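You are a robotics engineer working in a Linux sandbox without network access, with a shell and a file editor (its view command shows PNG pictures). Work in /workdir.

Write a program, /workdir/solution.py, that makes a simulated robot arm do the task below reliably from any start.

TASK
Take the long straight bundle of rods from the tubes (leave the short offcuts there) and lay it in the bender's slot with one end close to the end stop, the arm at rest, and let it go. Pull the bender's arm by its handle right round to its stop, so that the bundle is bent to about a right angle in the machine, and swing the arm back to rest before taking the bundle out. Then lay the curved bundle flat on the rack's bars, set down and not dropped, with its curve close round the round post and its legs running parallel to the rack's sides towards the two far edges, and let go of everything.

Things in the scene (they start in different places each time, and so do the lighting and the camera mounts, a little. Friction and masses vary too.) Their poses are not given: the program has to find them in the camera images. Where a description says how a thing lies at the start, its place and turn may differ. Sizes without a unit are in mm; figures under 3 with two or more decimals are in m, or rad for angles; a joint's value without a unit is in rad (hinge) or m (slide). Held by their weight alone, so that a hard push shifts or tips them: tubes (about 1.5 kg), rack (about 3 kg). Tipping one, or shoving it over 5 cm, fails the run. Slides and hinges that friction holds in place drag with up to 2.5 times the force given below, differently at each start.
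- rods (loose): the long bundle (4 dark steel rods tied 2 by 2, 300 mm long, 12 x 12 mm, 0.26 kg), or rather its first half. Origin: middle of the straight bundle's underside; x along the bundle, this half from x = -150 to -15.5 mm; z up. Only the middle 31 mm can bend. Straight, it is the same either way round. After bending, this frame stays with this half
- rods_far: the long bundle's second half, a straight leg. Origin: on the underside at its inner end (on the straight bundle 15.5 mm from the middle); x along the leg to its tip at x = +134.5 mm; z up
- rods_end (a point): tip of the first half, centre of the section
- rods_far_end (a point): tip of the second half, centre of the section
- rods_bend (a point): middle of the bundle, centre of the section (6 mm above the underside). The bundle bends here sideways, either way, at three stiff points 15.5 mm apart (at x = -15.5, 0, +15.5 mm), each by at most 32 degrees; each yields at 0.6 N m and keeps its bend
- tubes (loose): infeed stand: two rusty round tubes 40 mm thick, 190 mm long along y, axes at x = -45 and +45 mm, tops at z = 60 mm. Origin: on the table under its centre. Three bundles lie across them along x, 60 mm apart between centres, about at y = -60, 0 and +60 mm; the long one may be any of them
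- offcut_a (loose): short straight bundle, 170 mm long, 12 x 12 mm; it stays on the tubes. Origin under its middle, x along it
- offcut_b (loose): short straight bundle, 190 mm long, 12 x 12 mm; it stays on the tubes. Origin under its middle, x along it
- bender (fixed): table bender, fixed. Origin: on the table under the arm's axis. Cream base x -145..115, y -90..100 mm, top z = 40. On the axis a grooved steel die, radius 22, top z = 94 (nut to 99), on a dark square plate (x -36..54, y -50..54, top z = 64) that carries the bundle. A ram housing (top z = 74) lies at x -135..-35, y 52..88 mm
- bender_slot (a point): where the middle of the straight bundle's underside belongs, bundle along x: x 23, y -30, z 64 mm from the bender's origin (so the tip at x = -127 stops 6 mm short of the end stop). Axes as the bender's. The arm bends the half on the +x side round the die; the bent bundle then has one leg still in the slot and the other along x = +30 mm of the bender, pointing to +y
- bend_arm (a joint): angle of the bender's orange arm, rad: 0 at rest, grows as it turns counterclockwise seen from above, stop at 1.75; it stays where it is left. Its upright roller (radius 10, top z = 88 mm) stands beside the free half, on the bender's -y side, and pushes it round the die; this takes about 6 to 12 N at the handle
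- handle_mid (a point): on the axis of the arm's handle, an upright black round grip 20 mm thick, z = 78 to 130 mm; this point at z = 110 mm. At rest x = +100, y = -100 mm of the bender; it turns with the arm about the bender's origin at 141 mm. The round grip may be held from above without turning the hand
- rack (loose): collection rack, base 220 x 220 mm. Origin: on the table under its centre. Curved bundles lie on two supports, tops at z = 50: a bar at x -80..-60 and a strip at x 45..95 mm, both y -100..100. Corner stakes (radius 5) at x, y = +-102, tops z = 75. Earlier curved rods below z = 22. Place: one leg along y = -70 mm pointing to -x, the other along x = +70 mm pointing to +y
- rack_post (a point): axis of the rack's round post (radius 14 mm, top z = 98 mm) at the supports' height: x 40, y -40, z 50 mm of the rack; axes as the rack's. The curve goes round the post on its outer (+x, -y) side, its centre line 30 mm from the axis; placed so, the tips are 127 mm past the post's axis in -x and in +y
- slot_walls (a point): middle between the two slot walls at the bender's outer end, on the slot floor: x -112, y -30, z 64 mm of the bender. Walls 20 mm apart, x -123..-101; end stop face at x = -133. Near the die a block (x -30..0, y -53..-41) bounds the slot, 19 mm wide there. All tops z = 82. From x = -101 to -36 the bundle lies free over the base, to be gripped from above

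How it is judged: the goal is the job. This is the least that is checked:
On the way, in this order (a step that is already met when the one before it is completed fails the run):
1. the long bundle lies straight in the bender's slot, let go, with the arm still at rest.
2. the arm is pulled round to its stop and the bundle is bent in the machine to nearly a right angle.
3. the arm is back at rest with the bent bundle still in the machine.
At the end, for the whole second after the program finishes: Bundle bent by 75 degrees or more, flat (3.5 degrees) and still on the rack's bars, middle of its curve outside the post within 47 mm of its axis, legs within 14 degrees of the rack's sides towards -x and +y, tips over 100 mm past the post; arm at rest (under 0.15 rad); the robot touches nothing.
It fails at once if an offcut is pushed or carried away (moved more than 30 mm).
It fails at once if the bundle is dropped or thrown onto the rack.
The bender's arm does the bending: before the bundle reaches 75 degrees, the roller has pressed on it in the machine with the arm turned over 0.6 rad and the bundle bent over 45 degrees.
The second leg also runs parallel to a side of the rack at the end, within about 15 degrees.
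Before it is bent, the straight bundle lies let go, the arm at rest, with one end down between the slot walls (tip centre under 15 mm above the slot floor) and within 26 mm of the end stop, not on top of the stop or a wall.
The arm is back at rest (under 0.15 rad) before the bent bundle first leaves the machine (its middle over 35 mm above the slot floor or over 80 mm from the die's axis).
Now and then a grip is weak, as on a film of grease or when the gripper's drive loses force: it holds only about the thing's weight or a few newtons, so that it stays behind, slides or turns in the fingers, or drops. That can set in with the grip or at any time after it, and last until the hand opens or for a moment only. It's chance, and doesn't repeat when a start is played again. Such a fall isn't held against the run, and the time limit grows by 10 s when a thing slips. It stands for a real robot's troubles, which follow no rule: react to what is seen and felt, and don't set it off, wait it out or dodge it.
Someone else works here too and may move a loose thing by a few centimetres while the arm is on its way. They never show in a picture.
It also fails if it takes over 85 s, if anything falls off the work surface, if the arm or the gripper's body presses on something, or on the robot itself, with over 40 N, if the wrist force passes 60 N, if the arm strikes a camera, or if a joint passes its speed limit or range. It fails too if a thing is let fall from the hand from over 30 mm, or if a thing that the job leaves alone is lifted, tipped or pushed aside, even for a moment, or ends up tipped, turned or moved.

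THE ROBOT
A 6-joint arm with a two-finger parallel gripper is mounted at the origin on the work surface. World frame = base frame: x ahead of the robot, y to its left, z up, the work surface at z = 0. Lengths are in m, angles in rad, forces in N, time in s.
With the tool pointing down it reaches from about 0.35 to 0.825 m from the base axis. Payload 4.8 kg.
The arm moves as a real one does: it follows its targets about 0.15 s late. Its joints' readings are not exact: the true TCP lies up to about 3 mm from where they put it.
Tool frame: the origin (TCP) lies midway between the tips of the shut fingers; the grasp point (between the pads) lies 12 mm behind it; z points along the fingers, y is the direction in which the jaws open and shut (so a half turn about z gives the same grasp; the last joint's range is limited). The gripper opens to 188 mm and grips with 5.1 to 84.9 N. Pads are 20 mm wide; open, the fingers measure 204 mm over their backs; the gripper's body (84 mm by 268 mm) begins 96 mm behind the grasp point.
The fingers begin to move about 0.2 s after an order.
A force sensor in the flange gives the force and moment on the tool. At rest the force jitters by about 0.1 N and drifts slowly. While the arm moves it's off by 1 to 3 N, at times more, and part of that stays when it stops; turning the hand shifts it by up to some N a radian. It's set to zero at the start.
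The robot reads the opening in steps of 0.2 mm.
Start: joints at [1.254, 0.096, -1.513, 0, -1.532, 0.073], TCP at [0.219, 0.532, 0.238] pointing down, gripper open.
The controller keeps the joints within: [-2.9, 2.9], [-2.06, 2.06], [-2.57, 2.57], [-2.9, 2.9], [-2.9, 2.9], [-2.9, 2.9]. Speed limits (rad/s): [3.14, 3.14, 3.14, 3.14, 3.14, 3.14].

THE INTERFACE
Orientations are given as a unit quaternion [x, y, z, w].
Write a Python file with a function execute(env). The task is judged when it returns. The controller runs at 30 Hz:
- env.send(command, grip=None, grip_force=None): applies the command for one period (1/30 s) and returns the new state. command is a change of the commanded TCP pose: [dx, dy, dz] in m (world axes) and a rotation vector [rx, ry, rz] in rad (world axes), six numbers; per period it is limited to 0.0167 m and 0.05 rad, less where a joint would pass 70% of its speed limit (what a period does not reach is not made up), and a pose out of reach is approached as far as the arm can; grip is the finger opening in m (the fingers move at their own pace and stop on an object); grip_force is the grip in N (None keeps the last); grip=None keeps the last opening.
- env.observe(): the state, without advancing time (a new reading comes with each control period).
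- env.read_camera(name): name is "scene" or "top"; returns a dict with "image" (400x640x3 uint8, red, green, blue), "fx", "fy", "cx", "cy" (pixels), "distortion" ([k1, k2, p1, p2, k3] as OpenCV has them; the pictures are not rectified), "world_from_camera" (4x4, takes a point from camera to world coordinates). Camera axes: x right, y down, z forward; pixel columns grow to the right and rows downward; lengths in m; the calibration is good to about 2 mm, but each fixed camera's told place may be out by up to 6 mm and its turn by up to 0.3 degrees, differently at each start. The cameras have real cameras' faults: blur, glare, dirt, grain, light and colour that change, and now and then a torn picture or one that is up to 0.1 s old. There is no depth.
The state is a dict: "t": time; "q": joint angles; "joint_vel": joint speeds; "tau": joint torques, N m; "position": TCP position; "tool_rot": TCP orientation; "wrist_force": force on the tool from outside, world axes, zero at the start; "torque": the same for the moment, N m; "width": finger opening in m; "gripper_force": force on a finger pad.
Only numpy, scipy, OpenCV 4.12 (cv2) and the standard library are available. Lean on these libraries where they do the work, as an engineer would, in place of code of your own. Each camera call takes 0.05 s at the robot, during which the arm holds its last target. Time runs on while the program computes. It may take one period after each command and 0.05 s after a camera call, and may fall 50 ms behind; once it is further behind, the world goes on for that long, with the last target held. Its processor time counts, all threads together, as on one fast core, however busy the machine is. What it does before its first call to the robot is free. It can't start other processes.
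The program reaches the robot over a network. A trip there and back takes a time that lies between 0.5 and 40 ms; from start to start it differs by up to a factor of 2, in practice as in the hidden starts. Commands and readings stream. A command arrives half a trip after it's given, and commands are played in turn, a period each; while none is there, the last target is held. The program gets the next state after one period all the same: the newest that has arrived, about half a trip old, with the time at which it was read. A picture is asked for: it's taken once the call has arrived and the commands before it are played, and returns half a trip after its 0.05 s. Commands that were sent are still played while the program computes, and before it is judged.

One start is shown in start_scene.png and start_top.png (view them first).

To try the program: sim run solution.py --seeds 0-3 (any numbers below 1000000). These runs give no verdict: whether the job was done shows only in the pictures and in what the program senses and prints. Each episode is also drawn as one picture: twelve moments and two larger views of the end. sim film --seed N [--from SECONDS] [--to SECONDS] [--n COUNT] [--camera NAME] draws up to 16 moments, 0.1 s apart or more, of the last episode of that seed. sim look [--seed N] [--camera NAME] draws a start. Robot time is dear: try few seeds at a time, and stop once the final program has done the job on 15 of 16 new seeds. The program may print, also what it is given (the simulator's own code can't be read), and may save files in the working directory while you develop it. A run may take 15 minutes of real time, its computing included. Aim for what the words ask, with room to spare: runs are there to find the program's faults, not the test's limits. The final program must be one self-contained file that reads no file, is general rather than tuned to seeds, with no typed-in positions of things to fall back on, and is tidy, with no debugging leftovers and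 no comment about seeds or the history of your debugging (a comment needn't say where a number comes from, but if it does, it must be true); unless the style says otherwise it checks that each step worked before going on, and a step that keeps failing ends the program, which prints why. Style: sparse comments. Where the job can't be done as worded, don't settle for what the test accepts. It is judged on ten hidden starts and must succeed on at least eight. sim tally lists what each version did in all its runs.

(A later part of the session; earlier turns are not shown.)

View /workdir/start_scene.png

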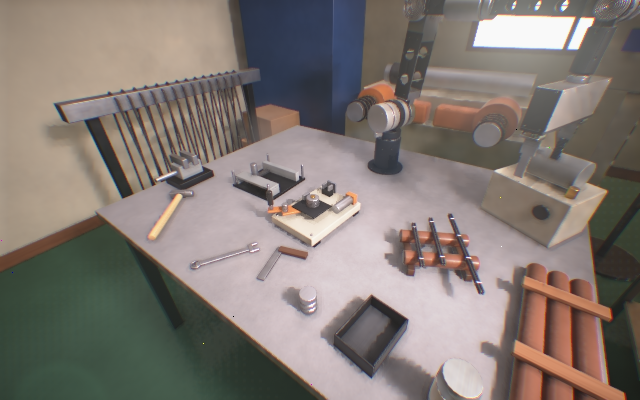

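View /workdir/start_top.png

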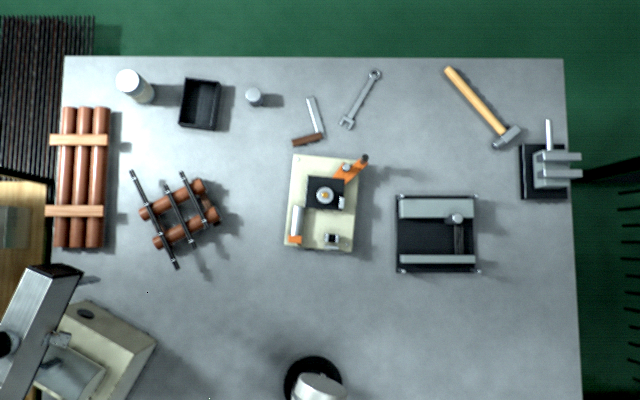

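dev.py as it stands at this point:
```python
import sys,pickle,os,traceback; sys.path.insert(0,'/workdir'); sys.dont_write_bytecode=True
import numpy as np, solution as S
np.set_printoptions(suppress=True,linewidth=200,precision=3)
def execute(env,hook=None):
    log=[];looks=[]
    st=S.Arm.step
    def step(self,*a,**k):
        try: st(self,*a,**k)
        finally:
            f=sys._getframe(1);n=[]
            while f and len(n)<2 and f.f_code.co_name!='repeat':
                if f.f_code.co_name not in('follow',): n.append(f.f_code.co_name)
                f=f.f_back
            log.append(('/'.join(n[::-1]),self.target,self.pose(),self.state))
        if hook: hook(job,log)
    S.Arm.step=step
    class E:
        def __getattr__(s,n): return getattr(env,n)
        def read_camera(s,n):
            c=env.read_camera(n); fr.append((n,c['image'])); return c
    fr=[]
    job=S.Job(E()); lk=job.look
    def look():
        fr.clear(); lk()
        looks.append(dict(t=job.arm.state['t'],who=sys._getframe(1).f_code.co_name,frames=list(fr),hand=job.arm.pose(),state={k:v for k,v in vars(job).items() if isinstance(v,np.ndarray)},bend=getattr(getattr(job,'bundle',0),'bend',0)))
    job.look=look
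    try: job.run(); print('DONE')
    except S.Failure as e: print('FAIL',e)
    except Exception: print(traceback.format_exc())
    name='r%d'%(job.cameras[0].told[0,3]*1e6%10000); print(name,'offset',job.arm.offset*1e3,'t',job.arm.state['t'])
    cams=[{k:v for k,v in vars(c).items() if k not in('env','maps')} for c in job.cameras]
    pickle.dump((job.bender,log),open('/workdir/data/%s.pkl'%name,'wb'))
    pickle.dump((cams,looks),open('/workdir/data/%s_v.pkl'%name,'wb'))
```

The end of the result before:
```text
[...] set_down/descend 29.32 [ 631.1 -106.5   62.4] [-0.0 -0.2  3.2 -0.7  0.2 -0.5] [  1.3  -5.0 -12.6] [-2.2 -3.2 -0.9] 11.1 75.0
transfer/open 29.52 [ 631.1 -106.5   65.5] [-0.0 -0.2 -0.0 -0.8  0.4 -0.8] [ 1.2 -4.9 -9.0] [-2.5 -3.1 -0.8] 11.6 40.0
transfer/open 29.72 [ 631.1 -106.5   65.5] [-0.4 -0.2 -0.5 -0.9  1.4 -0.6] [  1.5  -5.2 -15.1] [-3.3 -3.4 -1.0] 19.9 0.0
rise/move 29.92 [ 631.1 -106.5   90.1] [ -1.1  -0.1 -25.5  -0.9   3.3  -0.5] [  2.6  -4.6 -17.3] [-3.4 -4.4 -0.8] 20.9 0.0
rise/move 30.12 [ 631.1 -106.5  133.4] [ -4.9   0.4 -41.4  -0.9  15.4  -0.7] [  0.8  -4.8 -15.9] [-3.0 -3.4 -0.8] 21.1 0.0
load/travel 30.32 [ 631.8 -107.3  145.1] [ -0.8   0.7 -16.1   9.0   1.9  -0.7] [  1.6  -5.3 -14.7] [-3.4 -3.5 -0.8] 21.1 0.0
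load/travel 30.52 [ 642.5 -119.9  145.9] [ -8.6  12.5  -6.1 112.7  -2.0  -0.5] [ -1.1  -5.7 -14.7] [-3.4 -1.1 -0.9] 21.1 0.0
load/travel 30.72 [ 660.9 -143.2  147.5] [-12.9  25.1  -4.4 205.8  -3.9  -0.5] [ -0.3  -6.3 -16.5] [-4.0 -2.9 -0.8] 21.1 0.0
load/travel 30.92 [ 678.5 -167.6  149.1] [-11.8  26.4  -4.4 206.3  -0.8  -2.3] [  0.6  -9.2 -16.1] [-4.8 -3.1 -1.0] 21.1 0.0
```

```bash
cd /workdir; python3 - <<'E'
import pickle,numpy as np,cv2,os
u=pickle._Unpickler(open('data/r1042_v.pkl','rb'))
try:u.load()
except Exception as e: print(type(e))
ds=[v for v in u.memo.values() if isinstance(v,dict)]
cams=[d for d in ds if 'told' in d]; looks=[d for d in ds if 'who' in d]
for l in looks:
    f=l.pop('frames'); l['im']={n:np.median([i for m,i in f if m==n],0).astype(np.uint8) for n in('top','scene')}
pickle.dump((cams,looks),open('data/r1042_v.pkl','wb')); print([(round(l['t'],1),l['who']) for l in looks])
s=open('dev.py').read()
s=s.replace("    cams=[{k","    for l in looks:\n        f=l.pop('frames'); l['im']={n:np.sort([i for m,i in f if m==n],0)[1].copy() for n in('top','scene')}\n    del looks[36:]\n    cams=[{k")
open('dev.py','w').write(s)
E
cat > rv.py <<'E'
import pickle,numpy as np,cv2,importlib,solution as S
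np.set_printoptions(suppress=True,linewidth=200,precision=3)
class Env:
    im=None
    def read_camera(s,n): return dict(image=s.im[n])
def load(name):
    cd,looks=pickle.load(open('data/%s_v.pkl'%name,'rb')); env=Env(); cams=[]
    for d in cd:
        c=object.__new__(S.Camera); c.__dict__.update(d); c.env=env; cams.append(c)
    def use(i):
        env.im=looks[i]['im']
        for c in cams:c.look()
        return looks[i]
    return cams,looks,use
def tile(cams,l,centre,pts=(),size=130,out=390,maps=False):
    T=[]
    for c in cams:
        u=c.project(np.array([centre[:3]]))[0]; k=out/size
        src=[l['im'][c.name]]+([cv2.cvtColor(np.clip((c.maps[3]-np.median(c.maps[3]))*200+200,0,255).astype(np.uint8),cv2.COLOR_GRAY2RGB)] if maps else [])
        for s in src:
            im=cv2.resize(cv2.getRectSubPix(s,(size,size),tuple(u.tolist())),(out,out),interpolation=cv2.INTER_CUBIC)
            for P,col in zip(pts,((0,255,0),(255,0,0),(0,0,255))):
                for q in c.project(P[::2]): cv2.circle(im,tuple(np.rint((q-u)*k+(out-1)/2).astype(int).tolist()),1,col,-1)
            cv2.putText(im,'%.1f %s'%(l['t'],l['who']),(3,14),0,.5,(255,255,0)); T.append(im)
    return np.hstack(T)
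def save(T,c=1):
    T=T+[T[0]*0]*(-len(T)%c)
    cv2.imwrite('a.png',np.vstack([np.hstack(T[i:i+c]) for i in range(0,len(T),c)])[...,::-1])
E
python3 - <<'E'
from rv import *
cams,looks,use=load('r1042');T=[]
for i in (1,3,4,5,6):
    l=use(i); b=l['state']['bender']; p=S.compose(b,S.pose(.024,-.0307,.07)) if i>4 else S.compose(l['hand'],S.pose(-.01,0,.004)) if i>1 else l['state']['lying']
    T.append(tile(cams,l,p,[S.place(p,S.Bundle().points)],maps=True))
save(T)
E
```

View /workdir/a.png

```text
<class 'EOFError'>
[(0.0, 'survey'), (18.4, 'track_bundle'), (20.4, 'track_bundle'), (22.6, 'look_in_hand'), (25.8, 'look_in_hand'), (31.4, 'load'), (34.2, 'find_bundle'), (36.5, 'track_bundle'), (38.9, 'track_bundle'), (41.0, 'track_bundle'), (42.0, 'track_bundle'), (43.0, 'track_bundle'), (44.1, 'track_bundle'), (46.5, 'track_bundle')]
```

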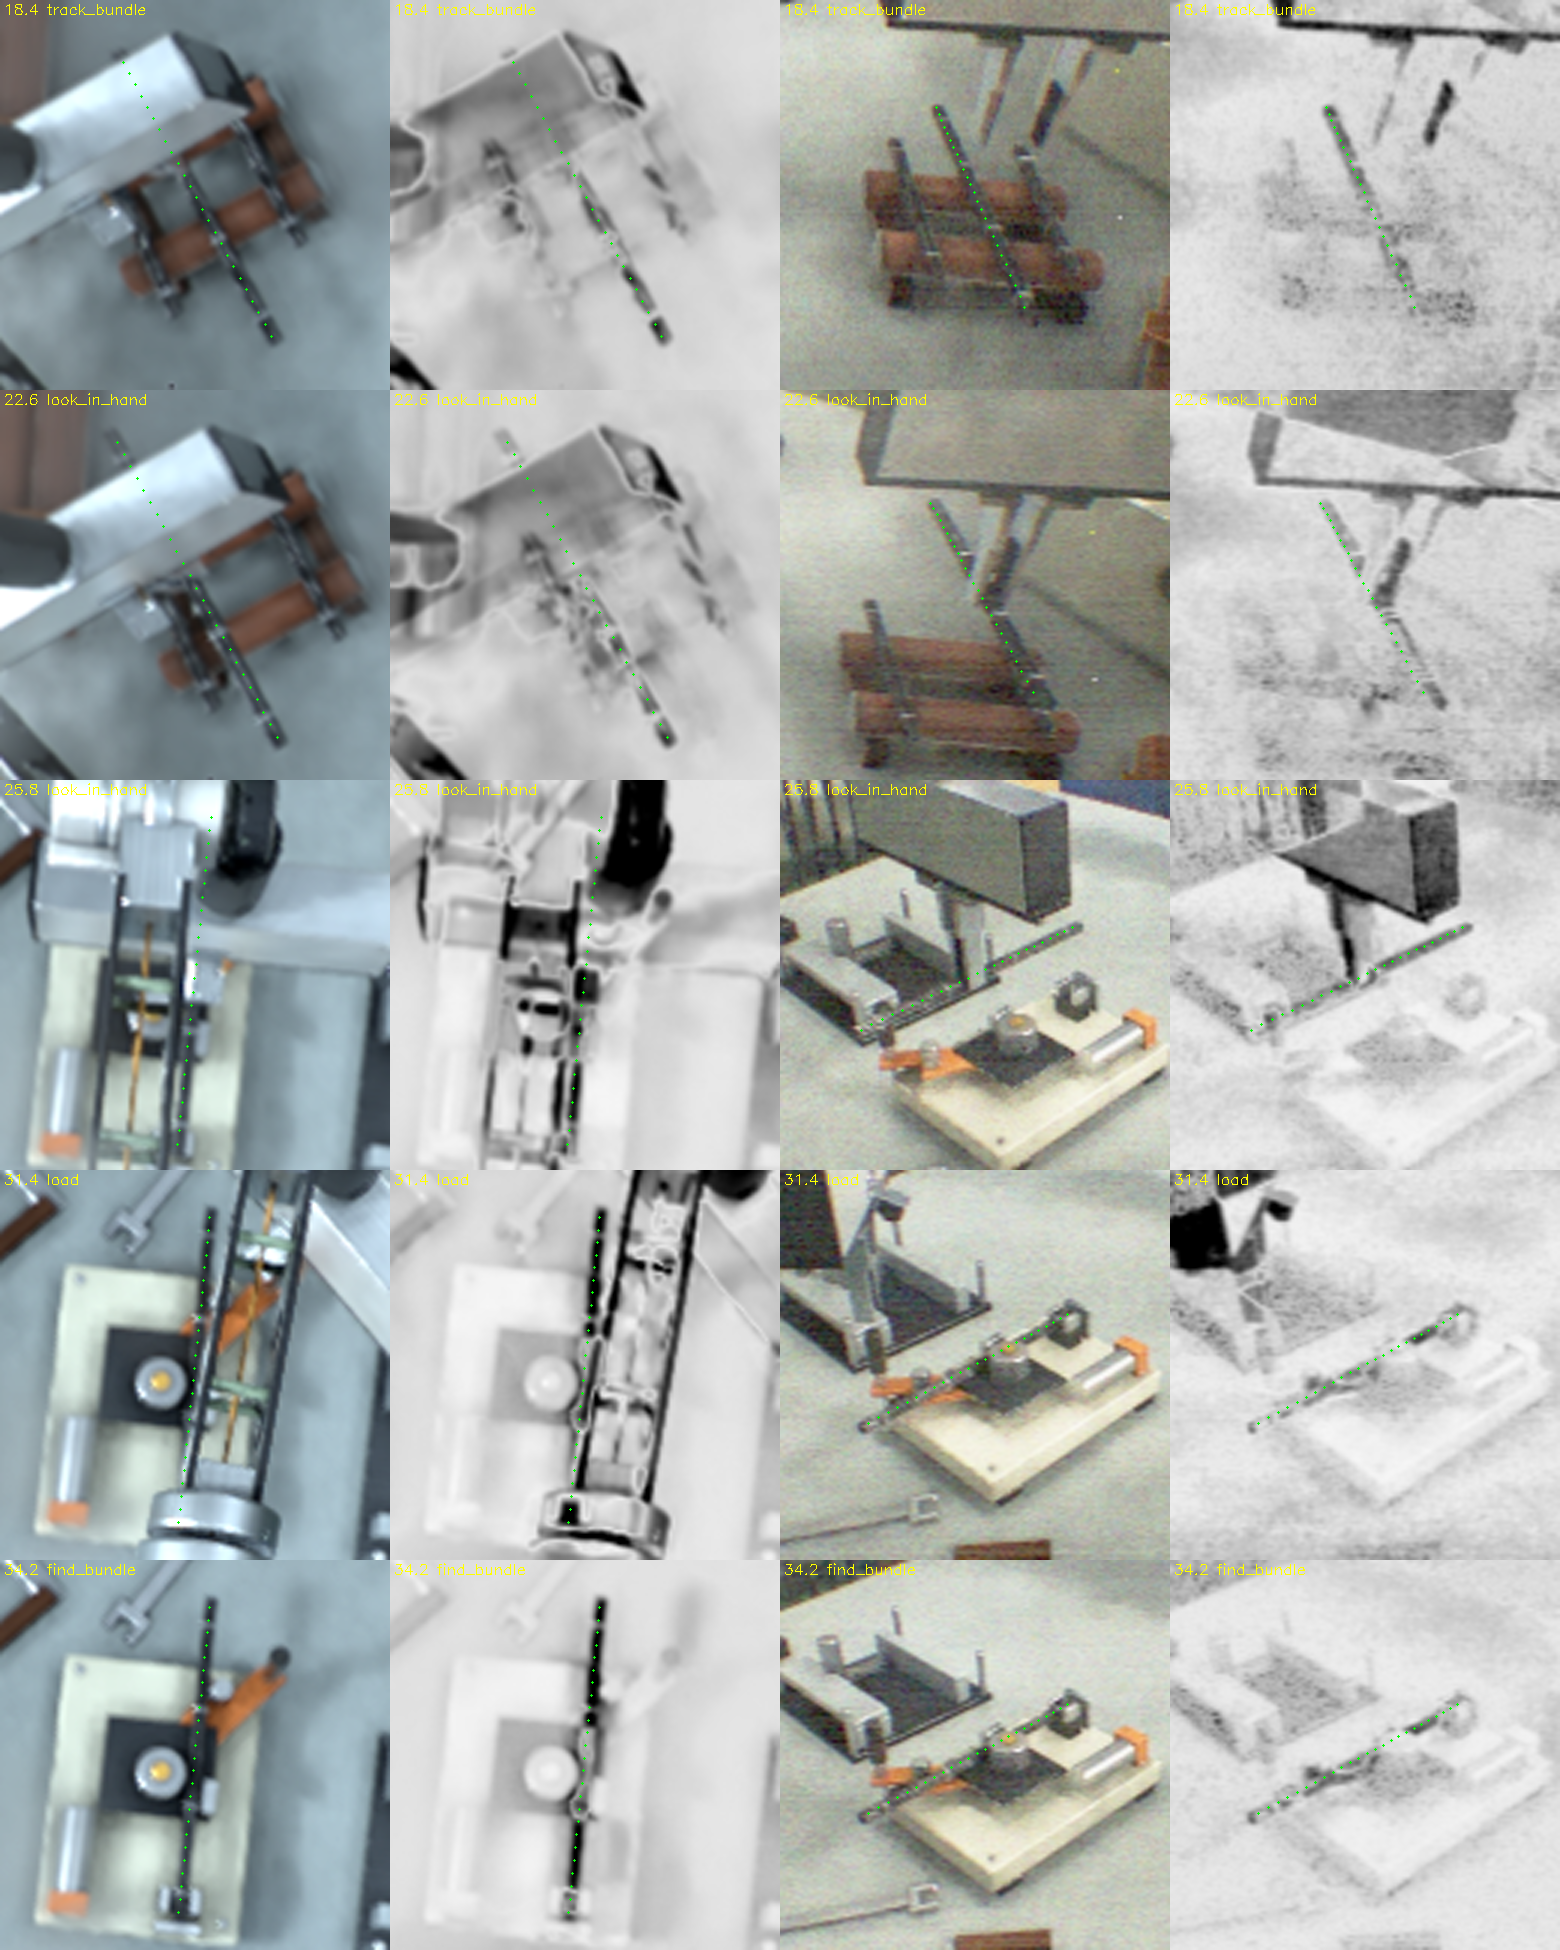

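```bash
cd /workdir; cat > t4.py <<'E'
from rv import *
b,log=pickle.load(open('data/r1042.pkl','rb'))
q=np.array([s['q'] for *_,s in log]);P=np.array([s['position'] for *_,s in log])
r=P[:,0]*np.cos(q[:,0])+P[:,1]*np.sin(q[:,0]); lat=-P[:,0]*np.sin(q[:,0])+P[:,1]*np.cos(q[:,0])
print(lat.mean(),lat.std(),q.min(0),q.max(0))
a=q[:,1];c=q[:,1]-q[:,2];d=c-q[:,4]
A=np.vstack([np.c_[np.sin(a),np.sin(c),np.sin(d),0*a],np.c_[np.cos(a),np.cos(c),np.cos(d),0*a+1]])
x,res,*_=np.linalg.lstsq(A,np.r_[r,P[:,2]]);print(x,np.sqrt(res/len(A)))
cams,looks,use=load('r1042');T=[]
ts=np.array([s['t'] for *_,s in log])
for i in (1,4,5,6,8,12):
    l=use(i);qq=q[np.argmin(abs(ts-l['t']))];h=l['hand']
    row=[]
    for c in cams:
        im=l['im'][c.name].copy()
        el=np.array([x[0]*np.sin(qq[1]),0,x[3]+x[0]*np.cos(qq[1])]);wr=el+x[1]*np.array([np.sin(qq[1]-qq[2]),0,np.cos(qq[1]-qq[2])])
        B=np.array([[e[0]+dx,y,e[2]+dz] for e,dx in((el,-.05),(wr,.06)) for y in(-.02,.095) for dz in(-.05,.05)])
        G=np.array([[a_,b_,c_] for a_ in(-.045,.045) for b_ in(-.137,.137) for c_ in(.1,.21)])
        W=np.array([[a_,b_,c_] for a_ in(-.045,.045) for b_ in(-.045,.045) for c_ in(.21,.5)])
        for pts in(S.place(S.pose(yaw=qq[0]),B),S.place(h,G),S.place(h,W)):
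            cv2.polylines(im,[cv2.convexHull(c.project(pts)).astype(int)],True,(0,255,0))
        row.append(im)
    T.append(np.hstack(row))
save([T[0],T[1],T[2],T[3],T[5]])
E
python3 t4.py
```

View /workdir/a.png

```text
-0.041762690499803794 0.0007678504727789307 [-0.934 -0.299 -1.991 -0.005 -1.675 -1.509] [ 1.264  0.646 -1.087  0.009 -1.141  0.701]
[0.386 0.537 0.369 0.244] [0.]
```

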